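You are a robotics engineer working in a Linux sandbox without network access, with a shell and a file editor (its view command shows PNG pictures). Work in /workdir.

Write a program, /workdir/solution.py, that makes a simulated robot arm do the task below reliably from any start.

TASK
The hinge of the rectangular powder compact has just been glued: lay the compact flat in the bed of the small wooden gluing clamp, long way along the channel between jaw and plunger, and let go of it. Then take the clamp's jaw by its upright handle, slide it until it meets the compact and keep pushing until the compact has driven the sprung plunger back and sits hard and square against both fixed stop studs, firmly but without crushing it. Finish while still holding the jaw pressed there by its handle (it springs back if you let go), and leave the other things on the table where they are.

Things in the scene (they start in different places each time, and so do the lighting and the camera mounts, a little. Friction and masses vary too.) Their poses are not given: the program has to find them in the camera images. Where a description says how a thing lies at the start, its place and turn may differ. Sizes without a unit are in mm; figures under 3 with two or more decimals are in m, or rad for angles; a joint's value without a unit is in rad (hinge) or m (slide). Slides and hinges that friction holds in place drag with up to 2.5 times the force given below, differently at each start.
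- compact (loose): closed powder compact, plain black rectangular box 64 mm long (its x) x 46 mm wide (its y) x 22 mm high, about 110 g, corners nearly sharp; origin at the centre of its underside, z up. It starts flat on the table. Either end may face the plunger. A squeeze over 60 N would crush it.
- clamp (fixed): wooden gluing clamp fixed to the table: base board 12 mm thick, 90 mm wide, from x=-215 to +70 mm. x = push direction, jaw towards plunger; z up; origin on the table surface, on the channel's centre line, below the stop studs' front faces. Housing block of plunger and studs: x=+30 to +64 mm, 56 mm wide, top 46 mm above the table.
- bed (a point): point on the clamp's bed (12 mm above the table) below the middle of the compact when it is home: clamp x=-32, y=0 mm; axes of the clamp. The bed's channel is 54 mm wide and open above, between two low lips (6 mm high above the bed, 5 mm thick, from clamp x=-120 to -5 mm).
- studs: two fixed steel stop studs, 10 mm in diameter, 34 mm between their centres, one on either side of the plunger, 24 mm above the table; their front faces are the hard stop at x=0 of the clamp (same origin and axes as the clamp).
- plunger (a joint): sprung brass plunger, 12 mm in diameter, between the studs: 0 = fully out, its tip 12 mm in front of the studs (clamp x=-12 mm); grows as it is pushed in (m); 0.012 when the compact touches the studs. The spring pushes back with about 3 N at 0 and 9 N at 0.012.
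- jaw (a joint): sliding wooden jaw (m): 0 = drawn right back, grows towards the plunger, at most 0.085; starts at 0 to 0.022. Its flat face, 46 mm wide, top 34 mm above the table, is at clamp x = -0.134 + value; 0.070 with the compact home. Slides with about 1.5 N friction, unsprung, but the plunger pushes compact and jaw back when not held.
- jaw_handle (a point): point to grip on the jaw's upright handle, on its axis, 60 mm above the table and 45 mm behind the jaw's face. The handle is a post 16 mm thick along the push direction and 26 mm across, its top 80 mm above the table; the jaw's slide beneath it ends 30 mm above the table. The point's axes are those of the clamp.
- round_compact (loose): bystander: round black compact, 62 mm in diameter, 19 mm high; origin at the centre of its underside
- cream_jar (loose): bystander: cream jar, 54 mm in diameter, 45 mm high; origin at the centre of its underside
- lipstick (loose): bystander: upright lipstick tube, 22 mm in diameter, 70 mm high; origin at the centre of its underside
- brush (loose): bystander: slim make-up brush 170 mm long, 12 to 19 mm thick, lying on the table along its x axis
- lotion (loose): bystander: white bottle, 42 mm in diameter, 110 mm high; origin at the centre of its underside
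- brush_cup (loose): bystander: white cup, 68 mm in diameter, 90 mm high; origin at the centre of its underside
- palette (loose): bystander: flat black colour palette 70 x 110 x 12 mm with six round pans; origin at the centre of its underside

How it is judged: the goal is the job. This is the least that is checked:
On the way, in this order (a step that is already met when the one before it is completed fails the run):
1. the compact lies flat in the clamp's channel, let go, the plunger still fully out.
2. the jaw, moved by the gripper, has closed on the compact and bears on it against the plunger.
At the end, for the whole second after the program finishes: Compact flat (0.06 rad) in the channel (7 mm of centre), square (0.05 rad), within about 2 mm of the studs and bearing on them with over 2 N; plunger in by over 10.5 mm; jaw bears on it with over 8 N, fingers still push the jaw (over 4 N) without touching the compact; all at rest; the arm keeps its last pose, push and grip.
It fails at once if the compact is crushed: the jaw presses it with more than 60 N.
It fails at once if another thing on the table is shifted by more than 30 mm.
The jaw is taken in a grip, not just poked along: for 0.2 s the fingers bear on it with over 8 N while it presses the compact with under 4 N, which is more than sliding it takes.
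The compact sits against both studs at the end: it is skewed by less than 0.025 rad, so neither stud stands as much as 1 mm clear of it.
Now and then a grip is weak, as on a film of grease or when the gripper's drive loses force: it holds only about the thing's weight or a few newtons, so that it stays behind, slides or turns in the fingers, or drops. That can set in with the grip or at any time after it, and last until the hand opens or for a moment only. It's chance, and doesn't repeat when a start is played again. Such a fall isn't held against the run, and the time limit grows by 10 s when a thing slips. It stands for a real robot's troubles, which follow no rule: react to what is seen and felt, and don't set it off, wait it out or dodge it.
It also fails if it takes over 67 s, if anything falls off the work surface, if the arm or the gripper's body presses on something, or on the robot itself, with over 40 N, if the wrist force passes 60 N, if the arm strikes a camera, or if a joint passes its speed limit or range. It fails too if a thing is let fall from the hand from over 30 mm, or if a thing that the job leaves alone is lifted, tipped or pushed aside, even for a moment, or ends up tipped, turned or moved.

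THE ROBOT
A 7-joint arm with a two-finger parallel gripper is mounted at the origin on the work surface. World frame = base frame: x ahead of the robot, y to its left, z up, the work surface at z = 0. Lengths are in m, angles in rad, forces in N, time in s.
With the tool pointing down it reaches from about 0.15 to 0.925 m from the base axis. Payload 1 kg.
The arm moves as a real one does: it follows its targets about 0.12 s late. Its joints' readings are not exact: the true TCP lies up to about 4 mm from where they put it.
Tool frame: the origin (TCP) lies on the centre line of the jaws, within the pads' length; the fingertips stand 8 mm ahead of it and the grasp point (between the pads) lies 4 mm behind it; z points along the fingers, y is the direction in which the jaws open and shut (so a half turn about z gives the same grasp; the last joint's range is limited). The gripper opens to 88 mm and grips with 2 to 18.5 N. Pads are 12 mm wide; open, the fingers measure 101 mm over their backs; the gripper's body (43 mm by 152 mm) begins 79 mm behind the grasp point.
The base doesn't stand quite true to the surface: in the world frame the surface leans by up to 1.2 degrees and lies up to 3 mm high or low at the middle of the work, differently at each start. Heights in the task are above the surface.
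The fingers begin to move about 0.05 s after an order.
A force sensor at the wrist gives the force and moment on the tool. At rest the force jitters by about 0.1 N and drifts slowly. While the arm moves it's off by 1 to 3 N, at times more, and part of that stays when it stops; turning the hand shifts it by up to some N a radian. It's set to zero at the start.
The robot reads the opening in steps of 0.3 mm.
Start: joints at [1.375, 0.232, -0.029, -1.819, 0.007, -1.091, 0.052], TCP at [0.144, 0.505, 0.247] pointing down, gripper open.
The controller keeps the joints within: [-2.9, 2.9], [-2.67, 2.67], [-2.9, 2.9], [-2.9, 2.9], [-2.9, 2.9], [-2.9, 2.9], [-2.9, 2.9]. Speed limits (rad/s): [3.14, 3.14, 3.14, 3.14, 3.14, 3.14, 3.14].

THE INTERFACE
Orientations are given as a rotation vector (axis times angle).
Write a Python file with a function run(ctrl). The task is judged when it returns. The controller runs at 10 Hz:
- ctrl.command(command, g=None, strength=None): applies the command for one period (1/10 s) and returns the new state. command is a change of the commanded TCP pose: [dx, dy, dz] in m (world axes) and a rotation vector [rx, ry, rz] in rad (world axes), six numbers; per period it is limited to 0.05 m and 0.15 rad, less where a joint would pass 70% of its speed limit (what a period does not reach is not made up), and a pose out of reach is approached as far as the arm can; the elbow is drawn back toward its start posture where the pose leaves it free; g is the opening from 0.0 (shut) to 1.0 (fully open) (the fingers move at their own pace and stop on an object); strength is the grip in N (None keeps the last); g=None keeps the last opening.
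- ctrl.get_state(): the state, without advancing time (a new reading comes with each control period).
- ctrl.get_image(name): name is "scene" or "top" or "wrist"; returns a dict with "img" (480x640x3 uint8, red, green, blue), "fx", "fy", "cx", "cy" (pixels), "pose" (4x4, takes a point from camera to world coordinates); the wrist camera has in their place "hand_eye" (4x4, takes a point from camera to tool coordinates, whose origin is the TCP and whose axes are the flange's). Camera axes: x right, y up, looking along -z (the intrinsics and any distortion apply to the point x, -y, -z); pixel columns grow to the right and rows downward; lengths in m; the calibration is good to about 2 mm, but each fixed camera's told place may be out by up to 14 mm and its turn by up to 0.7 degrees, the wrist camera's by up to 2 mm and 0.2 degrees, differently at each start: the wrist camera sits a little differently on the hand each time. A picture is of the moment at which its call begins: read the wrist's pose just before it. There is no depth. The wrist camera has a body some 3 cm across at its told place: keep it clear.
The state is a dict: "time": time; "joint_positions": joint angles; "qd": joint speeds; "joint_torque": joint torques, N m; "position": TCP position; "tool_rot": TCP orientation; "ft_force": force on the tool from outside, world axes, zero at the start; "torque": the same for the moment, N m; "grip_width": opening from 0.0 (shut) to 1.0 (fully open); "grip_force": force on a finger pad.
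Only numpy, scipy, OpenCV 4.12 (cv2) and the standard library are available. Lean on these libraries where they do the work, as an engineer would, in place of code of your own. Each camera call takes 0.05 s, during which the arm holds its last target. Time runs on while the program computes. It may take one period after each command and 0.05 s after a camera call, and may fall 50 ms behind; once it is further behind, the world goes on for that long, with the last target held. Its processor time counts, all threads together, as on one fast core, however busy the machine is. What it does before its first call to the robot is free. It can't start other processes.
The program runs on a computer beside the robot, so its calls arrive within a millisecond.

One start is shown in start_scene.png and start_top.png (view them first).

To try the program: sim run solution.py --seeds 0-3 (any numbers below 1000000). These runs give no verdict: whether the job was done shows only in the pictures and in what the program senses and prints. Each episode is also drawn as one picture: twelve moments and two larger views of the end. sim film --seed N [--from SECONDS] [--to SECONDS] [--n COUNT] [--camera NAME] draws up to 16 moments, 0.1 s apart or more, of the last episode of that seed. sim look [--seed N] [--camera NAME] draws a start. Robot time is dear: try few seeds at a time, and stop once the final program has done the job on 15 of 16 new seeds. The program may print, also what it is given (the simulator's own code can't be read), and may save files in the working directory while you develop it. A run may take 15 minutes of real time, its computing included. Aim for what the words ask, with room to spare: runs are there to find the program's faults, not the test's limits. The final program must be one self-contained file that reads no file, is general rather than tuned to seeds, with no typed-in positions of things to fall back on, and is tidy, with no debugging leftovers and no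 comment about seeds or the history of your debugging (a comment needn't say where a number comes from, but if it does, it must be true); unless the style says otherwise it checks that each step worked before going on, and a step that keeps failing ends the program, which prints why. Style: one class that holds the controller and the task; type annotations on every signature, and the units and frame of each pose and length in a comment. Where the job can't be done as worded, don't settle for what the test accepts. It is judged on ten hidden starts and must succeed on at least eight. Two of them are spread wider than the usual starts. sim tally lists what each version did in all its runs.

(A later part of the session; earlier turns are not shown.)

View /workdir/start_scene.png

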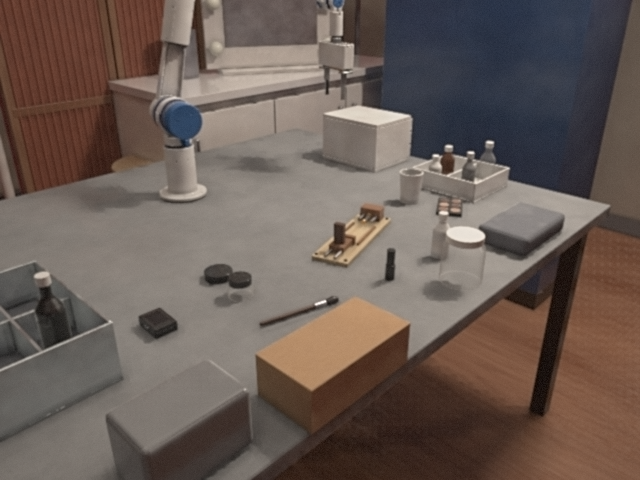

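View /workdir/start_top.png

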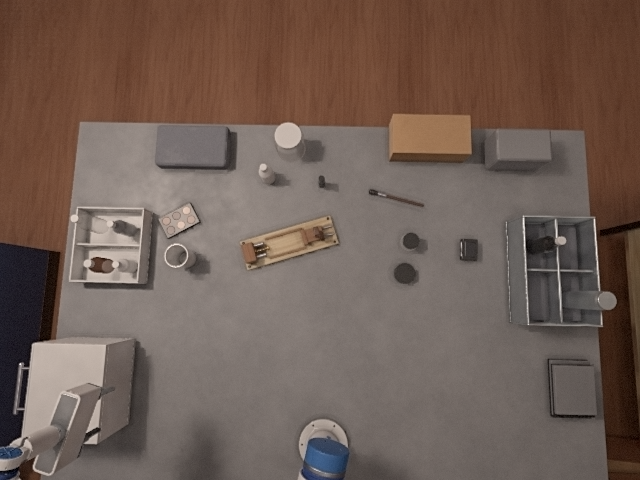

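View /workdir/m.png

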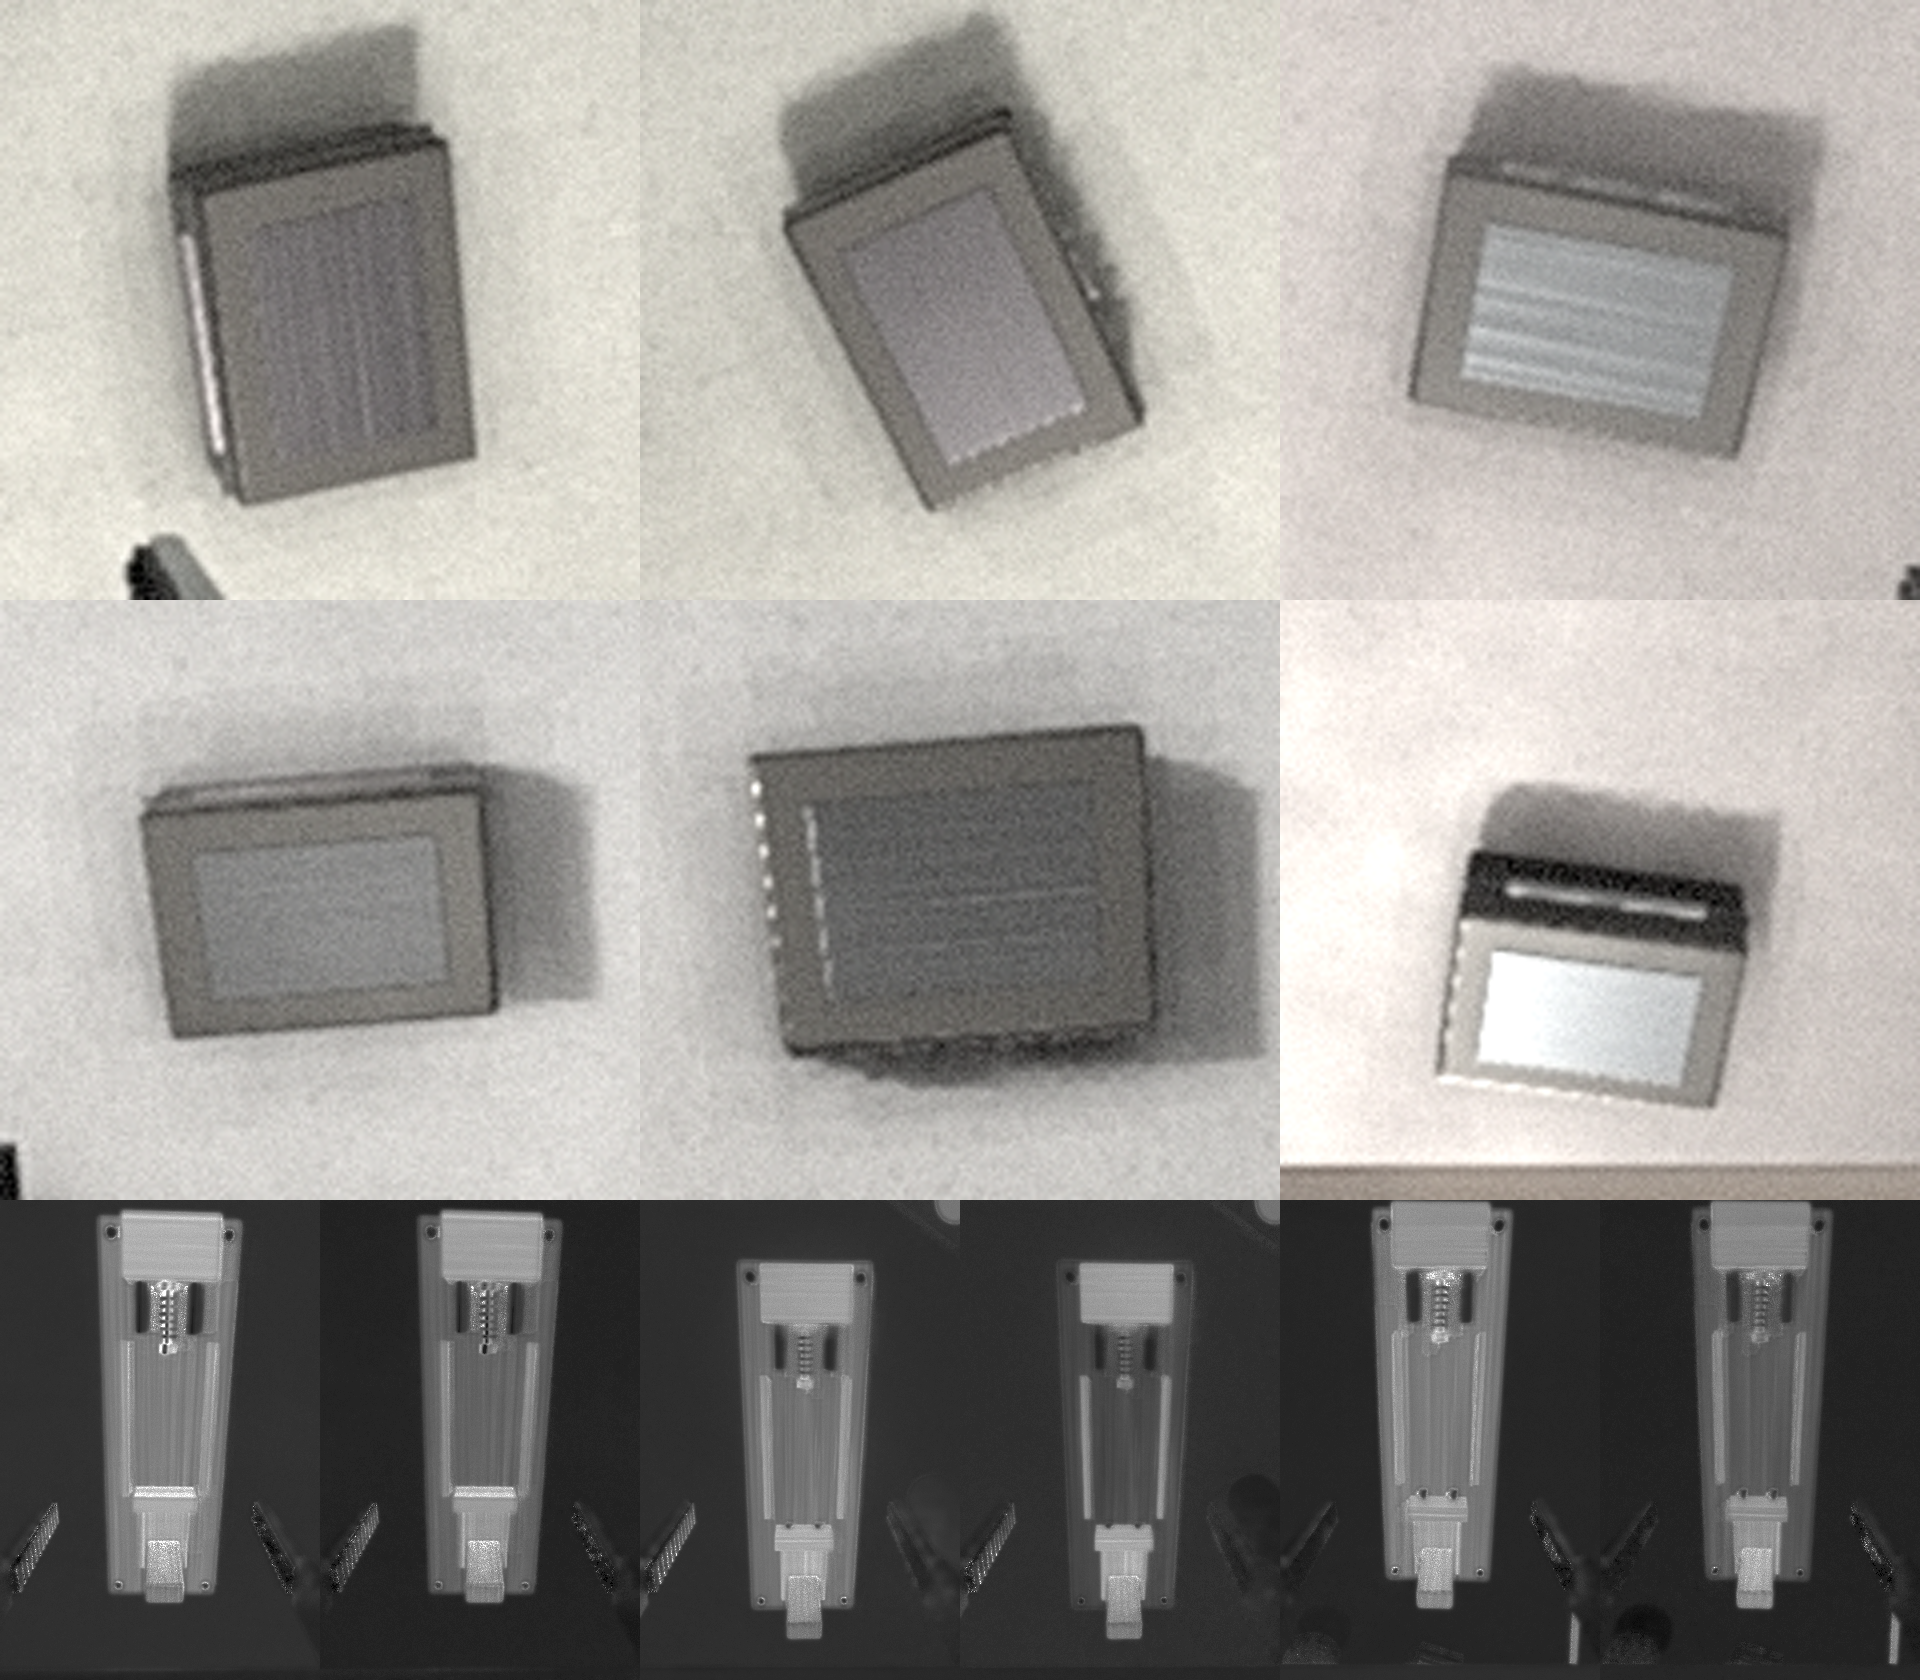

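```bash
cd /workdir; mkdir -p looks; for s in $(seq 10 45); do f=$(sim look --seed $s --camera top | awk '{print $2}'); cp $f looks/t$s.png; done; for i in 1 2 3 4 5 6 7 8; do cp pics/look_$i.png looks/t0$i.png; done
cat > vision.py <<'E'
from __future__ import annotations

from typing import Any, Callable, Optional, Sequence

import cv2
import numpy as np
from scipy import ndimage
from scipy.optimize import least_squares
from scipy.spatial.transform import Rotation

Array = np.ndarray
Pose = np.ndarray      # 4x4, takes points of the named frame to the world unless stated; m
Box = np.ndarray       # 2x3, lowest and highest corner in the frame of its owner; m
View = dict[str, Any]  # one picture, see make_view

# Compact frame: origin at the centre of its underside, x along it, z up; m.
COMPACT = np.array([[-0.032, -0.023, 0.0], [0.032, 0.023, 0.022]])
COMPACT_SIZE = COMPACT[1] - COMPACT[0]

# Clamp frame: origin on the table below the studs' faces, x the push direction, z up; m.
BOARD = np.array([[-0.215, -0.045, 0.0], [0.070, 0.045, 0.012]])
HOUSING = np.array([[0.030, -0.028, 0.012], [0.064, 0.028, 0.046]])
STUDS = np.array([[0.0, -0.022, 0.019], [0.030, 0.022, 0.029]])
LIPS = [np.array([[-0.120, y, 0.012], [-0.005, y + 0.005, 0.018]]) for y in (-0.032, 0.027)]
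JAW_FACE = np.array([[-0.146, -0.023, 0.012], [-0.134, 0.023, 0.034]])  # jaw drawn right back
HANDLE = np.array([[-0.187, -0.013, 0.030], [-0.171, 0.013, 0.080]])    # jaw drawn right back
JAW_TRAVEL = 0.085
BED_Z = 0.012


def make_pose(position: Sequence[float], rotvec: Sequence[float] = (0.0, 0.0, 0.0)) -> Pose:
    """Pose from a position (m) and a rotation vector (rad), both in the parent frame."""
    pose = np.eye(4)
    pose[:3, :3] = Rotation.from_rotvec(rotvec).as_matrix()
    pose[:3, 3] = position
    return pose


def transform(pose: Pose, points: Array) -> Array:
    """Points (m) of the pose's frame, given in its parent frame."""
    return np.asarray(points) @ pose[:3, :3].T + pose[:3, 3]


def yaw_of(pose: Pose) -> float:
    """Heading of the pose's x axis in its parent frame (rad)."""
    return float(np.arctan2(pose[1, 0], pose[0, 0]))


def wrap(angle: float, period: float = 2 * np.pi) -> float:
    """The angle (rad) brought within half a period of zero."""
    return (angle + period / 2) % period - period / 2


def make_view(image: dict[str, Any], tool: Pose, opening: float) -> View:
    """A picture with its geometry; tool is the TCP's world pose, opening the fingers' gap (m)."""
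    camera = tool @ image["hand_eye"] if "hand_eye" in image else image["pose"]
    intrinsics = np.array([[image["fx"], 0, image["cx"]], [0, image["fy"], image["cy"]], [0, 0, 1]])
    rgb = np.log(cv2.GaussianBlur(image["img"].astype(np.float32), (0, 0), 0.8) + 8.0)
    gap = opening / 2
    hand = [np.array([[-0.008, gap - 0.001, -0.070], [0.008, gap + 0.014, 0.010]]),  # tool frame, m
            np.array([[-0.008, -gap - 0.014, -0.070], [0.008, 1e-3 - gap, 0.010]]),
            np.array([[-0.016, -0.090, -0.140], [0.016, 0.090, -0.066]])]
    return {
        "matrix": intrinsics @ np.diag([1.0, -1.0, -1.0]) @ np.linalg.inv(camera)[:3],  # world to px
        "eye": camera[:3, 3],                                    # world, m
        "light": rgb.mean(axis=2),                               # log brightness
        "warm": 2 * rgb[..., 0] - rgb[..., 1] - rgb[..., 2],     # wood colour, blind to shadows
        "screens": [(tool, box) for box in hand],                # what blocks the camera's sight
    }


def project(view: View, points: Array) -> Array:
    """Pixels (column, row) of world points (m)."""
    rays = points @ view["matrix"][:, :3].T + view["matrix"][:, 3]
    return rays[..., :2] / rays[..., 2:]


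def sample(channel: Array, pixels: Array) -> Array:
    """A channel's values at pixels (column, row)."""
    return ndimage.map_coordinates(channel, [pixels[..., 1], pixels[..., 0]], order=1, mode="nearest")


def plan_view(view: View, channel: str, plane: Pose, radius: float, cell: float) -> Array:
    """A channel redrawn on the xy plane of a world pose: columns along x, rows along y.

    The square map reaches radius (m) from the plane's origin, with cell (m) per pixel.
    """
    to_plane = np.array([[cell, 0, -radius], [0, cell, -radius], [0, 0, 0], [0, 0, 1]])
    size = int(round(2 * radius / cell)) + 1
    return cv2.warpPerspective(view[channel], view["matrix"] @ plane @ to_plane, (size, size),
                               flags=cv2.INTER_LINEAR | cv2.WARP_INVERSE_MAP,
                               borderMode=cv2.BORDER_REPLICATE)


def in_sight(view: View, points: Array, screens: Sequence[tuple[Pose, Box]]) -> Array:
    """Which world points (m) are inside the picture and behind none of the posed boxes."""
    pixels = project(view, points)
    clear = np.all((pixels > 4) & (pixels < np.array(view["light"].shape[::-1]) - 5), axis=1)
    for pose, box in [*view["screens"], *screens]:
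        to_box = np.linalg.inv(pose)
        eye = transform(to_box, view["eye"])
        crossings = (box[:, None] - eye) / (transform(to_box, points) - eye + 1e-12)
        enter, leave = crossings.min(axis=0).max(axis=1), crossings.max(axis=0).min(axis=1)
        clear &= ~((enter < leave) & (leave > 0) & (enter < 0.995))
    return clear


def visible_edges(view: View, pose: Pose, boxes: Sequence[Box], screens: Sequence[tuple[Pose, Box]],
                  creases: bool) -> tuple[Array, Array, Array]:
    """Points along the outlines of boxes at a world pose, with their creases if asked for.

    Returns the points (the boxes' frame, m), their outward normals in the picture, and which
    of them are on an outline.
    """
    eye = transform(np.linalg.inv(pose), view["eye"])
    rows = []
    for box in boxes:
        facing = np.array([eye < box[0], eye > box[1]])
        for along, first, second in ((0, 1, 2), (1, 2, 0), (2, 0, 1)):
            stations = np.arange(box[0, along] + 0.003, box[1, along] - 0.002, 0.003)
            for i, j in np.ndindex(2, 2):
                faces = int(facing[i, first]) + int(facing[j, second])
                if faces == 1 or (creases and faces == 2):
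                    row = np.zeros((len(stations), 10))
                    row[:, along], row[:, first], row[:, second] = stations, box[i, first], box[j, second]
                    row[:, 3 + along], row[:, 6:9], row[:, 9] = 0.001, box.mean(axis=0), faces
                    rows.append(row)
    table = np.vstack(rows)
    table = table[in_sight(view, transform(pose, table[:, :3]), [*screens, *((pose, b) for b in boxes)])]
    here, ahead, middle = (project(view, transform(pose, p))
                           for p in (table[:, :3], table[:, :3] + table[:, 3:6], table[:, 6:9]))
    normals = (ahead - here)[:, ::-1] * [1, -1]
    normals *= np.sign(np.sum(normals * (here - middle), axis=1, keepdims=True))
    normals /= np.linalg.norm(normals, axis=1, keepdims=True) + 1e-12
    return table[:, :3], normals, table[:, 9] == 1


def fit_boxes(views: Sequence[View], guess: Pose, boxes: Sequence[Box], wooden: bool,
              spread: Sequence[float], screens: Sequence[tuple[Pose, Box]] = (),
              reaches: Sequence[float] = (8, 5, 3, 2)) -> tuple[Pose, float]:
    """World pose of rigid boxes from their edges, and the share of the edges found in place.

    Wooden boxes are warmer than their surroundings, the others darker. spread is how far the
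    guess may be out along (m) and about (rad) its own axes; reaches are the search widths (px).
    """
    spread = np.asarray(spread)
    change, support = np.zeros(6), 0.0

    def moved(step: Array) -> Pose:
        """The guess (world) moved by a step in units of the spread."""
        return guess @ make_pose(step[:3] * spread[:3], step[3:] * spread[3:])

    def misses(step: Array) -> Array:
        """Distances (px) from the model's edges to those found, followed by the step itself."""
        pose = moved(step)
        return np.concatenate([np.sum((project(view, transform(pose, points)) - found) * normals, axis=1)
                               for view, points, normals, found in matches] + [step])

    def loss(squares: Array) -> Array:
        """Cauchy loss on the edges, plain squares on the step."""
        rho = np.array([np.log1p(squares), 1 / (1 + squares), -1 / (1 + squares) ** 2])
        rho[:, -6:] = [squares[-6:], np.ones(6), np.zeros(6)]
        return rho

    for reach in reaches:
        matches, expected = [], 0
        offsets = np.arange(-reach - 1, reach + 1.1, 0.25)
        for view in views:
            points, normals, outline = visible_edges(view, moved(change), boxes, screens, not wooden)
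            pixels = project(view, transform(moved(change), points))
            profiles = sample(view["warm" if wooden else "light"],
                              pixels[:, None] + offsets[:, None] * normals[:, None])
            slopes = (profiles[:, 8:] - profiles[:, :-8]) * (-1 if wooden else 1)
            slopes[~outline] = np.abs(slopes[~outline])
            best = np.argmax(slopes * np.exp(-0.5 * (offsets[4:-4] / reach) ** 2), axis=1)
            sharp = slopes[np.arange(len(best)), best] > 0.04
            found = pixels + offsets[4:-4][best, None] * normals
            matches.append((view, points[sharp], normals[sharp], found[sharp]))
            expected += len(points)
        if expected < 20:
            return guess, 0.0
        solution = least_squares(misses, change, loss=loss, f_scale=max(0.6, reach / 4), max_nfev=8)
        change, support = solution.x, np.sum(np.abs(solution.fun[:-6]) < 1.2) / expected
    return moved(change), float(support)


def spot_clamp(view: View, centre: Sequence[float], radius: float) -> Optional[Pose]:
    """Rough world pose of the clamp within radius (m) of a world point (m) on the table."""
    cell = 0.002
    plane = make_pose(np.add(centre, [0, 0, BED_Z]))
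    warm = plan_view(view, "warm", plane, radius, cell)
    table = np.percentile(warm, 25)
    wood = cv2.morphologyEx((warm > table + 0.17).astype(np.uint8), cv2.MORPH_CLOSE, np.ones((3, 3)))
    wood = cv2.morphologyEx(ndimage.binary_fill_holes(wood).astype(np.uint8), cv2.MORPH_OPEN, np.ones((5, 5)))
    size = (BOARD[1] - BOARD[0])[:2]
    rectangles = [cv2.minAreaRect(c) for c in cv2.findContours(wood, cv2.RETR_LIST, cv2.CHAIN_APPROX_SIMPLE)[0]]
    errors = [np.abs(np.sort(r[1])[::-1] * cell / size - 1).max() for r in rectangles]
    if min(errors, default=1.0) > 0.2:
        return None
    middle, (width, height), degrees = rectangles[int(np.argmin(errors))]
    position = np.add(centre, [*(np.array(middle) * cell - radius), 0])
    yaw = np.radians(degrees + 90 * (height > width))
    poses = [make_pose(position, [0, 0, yaw + turn]) @ make_pose([-BOARD[:, 0].mean(), 0, 0])
             for turn in (0, np.pi)]

    def warmth(pose: Pose, box: Box) -> float:
        """Mean wood colour on top of a box of the clamp at a world pose."""
        x, y = np.meshgrid(np.linspace(*box[:, 0], 12), np.linspace(*box[:, 1], 12))
        top = np.stack([x, y, np.full_like(x, box[1, 2])], axis=-1)
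        return float(sample(view["warm"], project(view, transform(pose, top))).mean())

    return max(poses, key=lambda pose: warmth(pose, HOUSING) - warmth(pose, STUDS))


def fit_clamp(views: Sequence[View], guess: Pose, screens: Sequence[tuple[Pose, Box]] = ()) -> tuple[Pose, float]:
    """World pose of the clamp from its fixed parts, and the share of their edges found."""
    level = make_pose(guess[:3, 3], [0, 0, yaw_of(guess)])
    handle_sweep = HANDLE + [[0, 0, 0], [0.022, 0, 0]]
    return fit_boxes(views, level, [BOARD, HOUSING, *LIPS], True, [0.02, 0.02, 0.01, 0.004, 0.01, 0.1],
                     [(level, handle_sweep), *screens], (12, 8, 5, 3, 2))


def find_jaw(views: Sequence[View], clamp: Pose, screens: Sequence[tuple[Pose, Box]] = ()) -> float:
    """How far the jaw has slid (m, clamp x), the clamp being at a world pose."""
    slides = np.arange(-0.003, JAW_TRAVEL, 0.001)
    scores = np.zeros(len(slides))
    for view in views:
        for k, slide in enumerate(slides):
            pose = clamp @ make_pose([slide, 0, 0])
            points, normals, _ = visible_edges(view, pose, [JAW_FACE, HANDLE], screens, False)
            pixels = project(view, transform(pose, points))
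            steps = sample(view["warm"], pixels - 1.5 * normals) - sample(view["warm"], pixels + 1.5 * normals)
            scores[k] += np.clip(steps, -0.2, 0.2).sum()
    return float(slides[np.argmax(scores)])


def spot_compacts(view: View, centre: Sequence[float], radius: float, cell: float, count: int) -> list[tuple[Pose, float]]:
    """Likeliest world poses of the compact lying flat within radius (m) of a world point (m).

    Every stretch of its lid's outline must show an edge, which round things fail to do.
    cell is the search's step (m).
    """
    half = COMPACT_SIZE[:2] / 2 / cell
    margin = int(half[0]) + 3
    peaks = []
    for yaw in np.arange(0, np.pi / 2, np.radians(6)):
        plane = make_pose(np.add(centre, [0, 0, COMPACT_SIZE[2]]), [0, 0, yaw])
        light = plan_view(view, "light", plane, radius + margin * cell, cell)
        stretch = int(0.014 / cell) | 1
        slopes = [cv2.blur(cv2.Sobel(light, -1, 1, 0), (1, stretch)), cv2.blur(cv2.Sobel(light, -1, 0, 1), (stretch, 1))]
        size = len(light) - 2 * margin
        evidence = {(axis, side): np.log(0.02 + np.clip(np.maximum(side * slopes[axis], -0.3 * side * slopes[axis]) / 4, 0, 0.3))
                    for axis in (0, 1) for side in (-1, 1)}
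        for turn, extent in ((0.0, half), (np.pi / 2, half[::-1])):
            score = np.zeros((size, size), np.float32)
            for (axis, side), edge in evidence.items():
                for place in (-1, 0, 1):
                    shift = np.empty(2)
                    shift[axis], shift[1 - axis] = side * extent[axis], place * (extent[1 - axis] - stretch / 2)
                    column, row = margin + np.round(shift).astype(int)
                    score += edge[row:row + size, column:column + size]
            for _ in range(count):
                _, value, _, pixel = cv2.minMaxLoc(score)
                cv2.circle(score, pixel, int(half[0]), -1e3, -1)
                offset = [*(np.array(pixel) * cell - radius), -COMPACT_SIZE[2]]
                peaks.append((plane @ make_pose(offset, [0, 0, turn]), float(np.exp(value / 12))))
    kept: list[tuple[Pose, float]] = []
    for pose, value in sorted(peaks, key=lambda peak: -peak[1]):
        if all(np.linalg.norm(pose[:3, 3] - other[:3, 3]) > 0.03 for other, _ in kept):
            kept.append((pose, value))
    return kept[:count]
E
cat > t_top.py <<'E'
from vision import *
import pickle,glob,time
o=pickle.load(open(sorted(glob.glob('d/start*'))[0],'rb')); tiles=[]
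for f in sorted(glob.glob('looks/*.png')):
    im=dict(o['top']); b=cv2.imread(f); im['img']=b[...,::-1]
    v=make_view(im,np.eye(4),0.08); t=time.process_time()
    c=spot_clamp(v,[0.5,0,0],0.45); cs=spot_compacts(v,[0.5,0,0],0.5,0.0025,3)
    print(f,None if c is None else (c[:2,3].round(3),round(np.degrees(yaw_of(c)))),[(p[:2,3].round(2).tolist(),round(s,3)) for p,s in cs],round(time.process_time()-t,2))
    if c is not None: cv2.arrowedLine(b,*[tuple(x) for x in project(v,transform(c,[[-.215,0,.012],[.07,0,.012]])).astype(int)],(255,0,0),1)
    for (p,s),col in zip(cs,[(0,255,0),(0,255,255),(0,0,255)]):
        cv2.polylines(b,[project(v,transform(p,np.array([[1,1,1],[1,-1,1],[-1,-1,1],[-1,1,1]])*[.04,.03,.022])).round().astype('i4')],True,col,1)
    tiles.append(b[130:330,170:550])
tiles.append(tiles[0]*0)
cv2.imwrite('m.png',np.vstack([np.hstack(tiles[i:i+5]) for i in range(0,45,5)]))
E
python3 t_top.py
```

View /workdir/m.png

```text
looks/t01.png (array([0.616, 0.297]), 110) [([0.65, 0.43], 0.211), ([0.66, 0.46], 0.179), ([0.45, -0.12], 0.17)] 0.14
looks/t02.png (array([0.521, 0.293]), 69) [([0.56, -0.17], 0.264), ([0.63, 0.39], 0.188), ([0.44, -0.15], 0.168)] 0.12
looks/t03.png (array([0.571, 0.108]), 91) [([0.57, -0.22], 0.286), ([0.68, 0.37], 0.182), ([0.57, -0.05], 0.167)] 0.13
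looks/t04.png (array([0.562, 0.254]), 69) [([0.61, 0.42], 0.241), ([0.46, -0.2], 0.237), ([0.61, 0.48], 0.227)] 0.13
looks/t05.png (array([0.686, 0.142]), 79) [([0.55, -0.36], 0.289), ([0.63, 0.45], 0.198), ([0.62, -0.22], 0.174)] 0.14
looks/t06.png (array([0.429, 0.252]), 82) [([0.47, -0.24], 0.205), ([0.64, 0.49], 0.193), ([0.64, 0.43], 0.179)] 0.13
looks/t07.png (array([0.653, 0.193]), 74) [([0.49, -0.21], 0.272), ([0.67, 0.4], 0.236), ([0.61, 0.04], 0.197)] 0.1
looks/t08.png (array([0.542, 0.291]), 100) [([0.49, -0.34], 0.248), ([0.66, 0.44], 0.215), ([0.6, -0.21], 0.191)] 0.12
looks/t10.png (array([0.592, 0.221]), 71) [([0.62, -0.19], 0.239), ([0.66, 0.4], 0.203), ([0.66, 0.47], 0.187)] 0.13
looks/t11.png (array([0.551, 0.087]), 68) [([0.51, -0.26], 0.277), ([0.62, 0.4], 0.275), ([0.63, 0.43], 0.235)] 0.12
looks/t12.png (array([0.536, 0.279]), 74) [([0.66, -0.17], 0.266), ([0.61, 0.5], 0.187), ([0.46, -0.13], 0.186)] 0.12
looks/t13.png (array([0.536, 0.36 ]), 78) [([0.48, -0.27], 0.257), ([0.5, 0.19], 0.162), ([0.61, -0.23], 0.156)] 0.12
looks/t14.png (array([0.66, 0.28]), 104) [([0.68, -0.16], 0.199), ([0.43, -0.15], 0.181), ([0.54, -0.29], 0.181)] 0.1
looks/t15.png (array([0.568, 0.34 ]), 67) [([0.71, 0.46], 0.173), ([0.7, 0.39], 0.171), ([0.57, -0.3], 0.153)] 0.12
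looks/t16.png (array([0.593, 0.192]), 83) [([0.57, 0.47], 0.276), ([0.59, 0.4], 0.258), ([0.58, 0.44], 0.257)] 0.12
looks/t17.png (array([0.605, 0.208]), 82) [([0.5, -0.25], 0.228), ([0.42, -0.24], 0.161), ([0.53, -0.35], 0.158)] 0.11
looks/t18.png (array([0.624, 0.175]), 68) [([0.63, 0.4], 0.223), ([0.59, -0.39], 0.204), ([0.64, 0.46], 0.19)] 0.11
looks/t19.png (array([0.535, 0.267]), 69) [([0.61, 0.4], 0.198), ([0.6, 0.47], 0.189), ([0.55, -0.6], 0.17)] 0.12
looks/t20.png (array([0.497, 0.24 ]), 90) [([0.71, 0.47], 0.206), ([0.69, 0.53], 0.205), ([0.71, 0.5], 0.192)] 0.12
looks/t21.png (array([0.504, 0.272]), 71) [([0.52, -0.31], 0.251), ([0.57, -0.19], 0.193), ([0.41, -0.18], 0.181)] 0.12
looks/t22.png (array([0.644, 0.269]), 96) [([0.54, -0.17], 0.25), ([0.66, 0.11], 0.179), ([0.63, 0.27], 0.157)] 0.12
looks/t23.png (array([0.557, 0.128]), 70) [([0.55, -0.14], 0.215), ([0.52, -0.34], 0.213), ([0.68, 0.46], 0.197)] 0.11
looks/t24.png (array([0.484, 0.142]), 88) [([0.43, -0.23], 0.243), ([0.62, -0.21], 0.167), ([0.48, -0.01], 0.164)] 0.13
looks/t25.png (array([0.632, 0.154]), 84) [([0.62, -0.01], 0.178), ([0.62, -0.27], 0.162), ([0.61, 0.46], 0.158)] 0.12
looks/t26.png (array([0.615, 0.215]), 98) [([0.59, -0.28], 0.22), ([0.64, 0.44], 0.178), ([0.65, 0.47], 0.176)] 0.1
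looks/t27.png (array([0.51 , 0.091]), 79) [([0.7, 0.41], 0.196), ([0.71, 0.44], 0.188), ([0.7, 0.47], 0.181)] 0.11
looks/t28.png (array([0.469, 0.28 ]), 67) [([0.58, -0.23], 0.218), ([0.62, 0.48], 0.205), ([0.61, 0.41], 0.201)] 0.11
looks/t29.png (array([0.487, 0.115]), 80) [([0.57, -0.26], 0.257), ([0.46, -0.05], 0.18), ([0.4, -0.24], 0.167)] 0.12
looks/t30.png (array([0.483, 0.19 ]), 95) [([0.66, -0.1], 0.217), ([0.47, -0.2], 0.187), ([0.61, 0.5], 0.175)] 0.12
looks/t31.png (array([0.511, 0.149]), 86) [([0.4, -0.19], 0.248), ([0.66, 0.44], 0.222), ([0.66, 0.48], 0.197)] 0.12
looks/t32.png (array([0.637, 0.181]), 82) [([0.52, -0.24], 0.296), ([0.62, -0.19], 0.204), ([0.58, -0.34], 0.201)] 0.14
looks/t33.png (array([0.48, 0.27]), 76) [([0.7, 0.47], 0.206), ([0.65, -0.18], 0.197), ([0.7, 0.44], 0.193)] 0.12
looks/t34.png (array([0.574, 0.253]), 94) [([0.58, 0.11], 0.161), ([0.61, 0.47], 0.153), ([0.59, 0.41], 0.153)] 0.13
looks/t35.png (array([0.608, 0.124]), 110) [([0.43, -0.32], 0.166), ([0.66, 0.43], 0.15), ([0.43, -0.23], 0.149)] 0.13
looks/t36.png (array([0.497, 0.22 ]), 84) [([0.52, -0.25], 0.195), ([0.64, 0.45], 0.167), ([0.62, -0.18], 0.147)] 0.13
looks/t37.png (array([0.667, 0.216]), 99) [([0.47, -0.24], 0.246), ([0.62, 0.39], 0.185), ([0.51, -0.36], 0.166)] 0.11
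looks/t38.png (array([0.462, 0.107]), 94) [([0.5, -0.3], 0.181), ([0.47, -0.03], 0.173), ([0.64, 0.38], 0.171)] 0.12
looks/t39.png (array([0.555, 0.302]), 81) [([0.62, 0.49], 0.194), ([0.52, 0.16], 0.178), ([0.63, 0.43], 0.167)] 0.13
looks/t40.png (array([0.574, 0.236]), 69) [([0.46, -0.4], 0.229), ([0.62, 0.47], 0.218), ([0.61, 0.4], 0.185)] 0.11
looks/t41.png (array([0.549, 0.344]), 104) [([0.65, 0.41], 0.218), ([0.65, 0.48], 0.203), ([0.63, -0.09], 0.196)] 0.13
looks/t42.png (array([0.638, 0.267]), 95) [([0.65, 0.11], 0.164), ([0.56, -0.14], 0.148), ([0.64, 0.45], 0.142)] 0.13
looks/t43.png (array([0.559, 0.181]), 104) [([0.56, -0.2], 0.216), ([0.67, 0.5], 0.192), ([0.66, 0.43], 0.187)] 0.13
looks/t44.png (array([0.514, 0.234]), 112) [([0.47, -0.21], 0.289), ([0.57, 0.09], 0.184), ([0.49, 0.24], 0.182)] 0.12
looks/t45.png (array([0.545, 0.167]), 103) [([0.63, 0.43], 0.219), ([0.62, 0.48], 0.192), ([0.65, 0.45], 0.174)] 0.12
```

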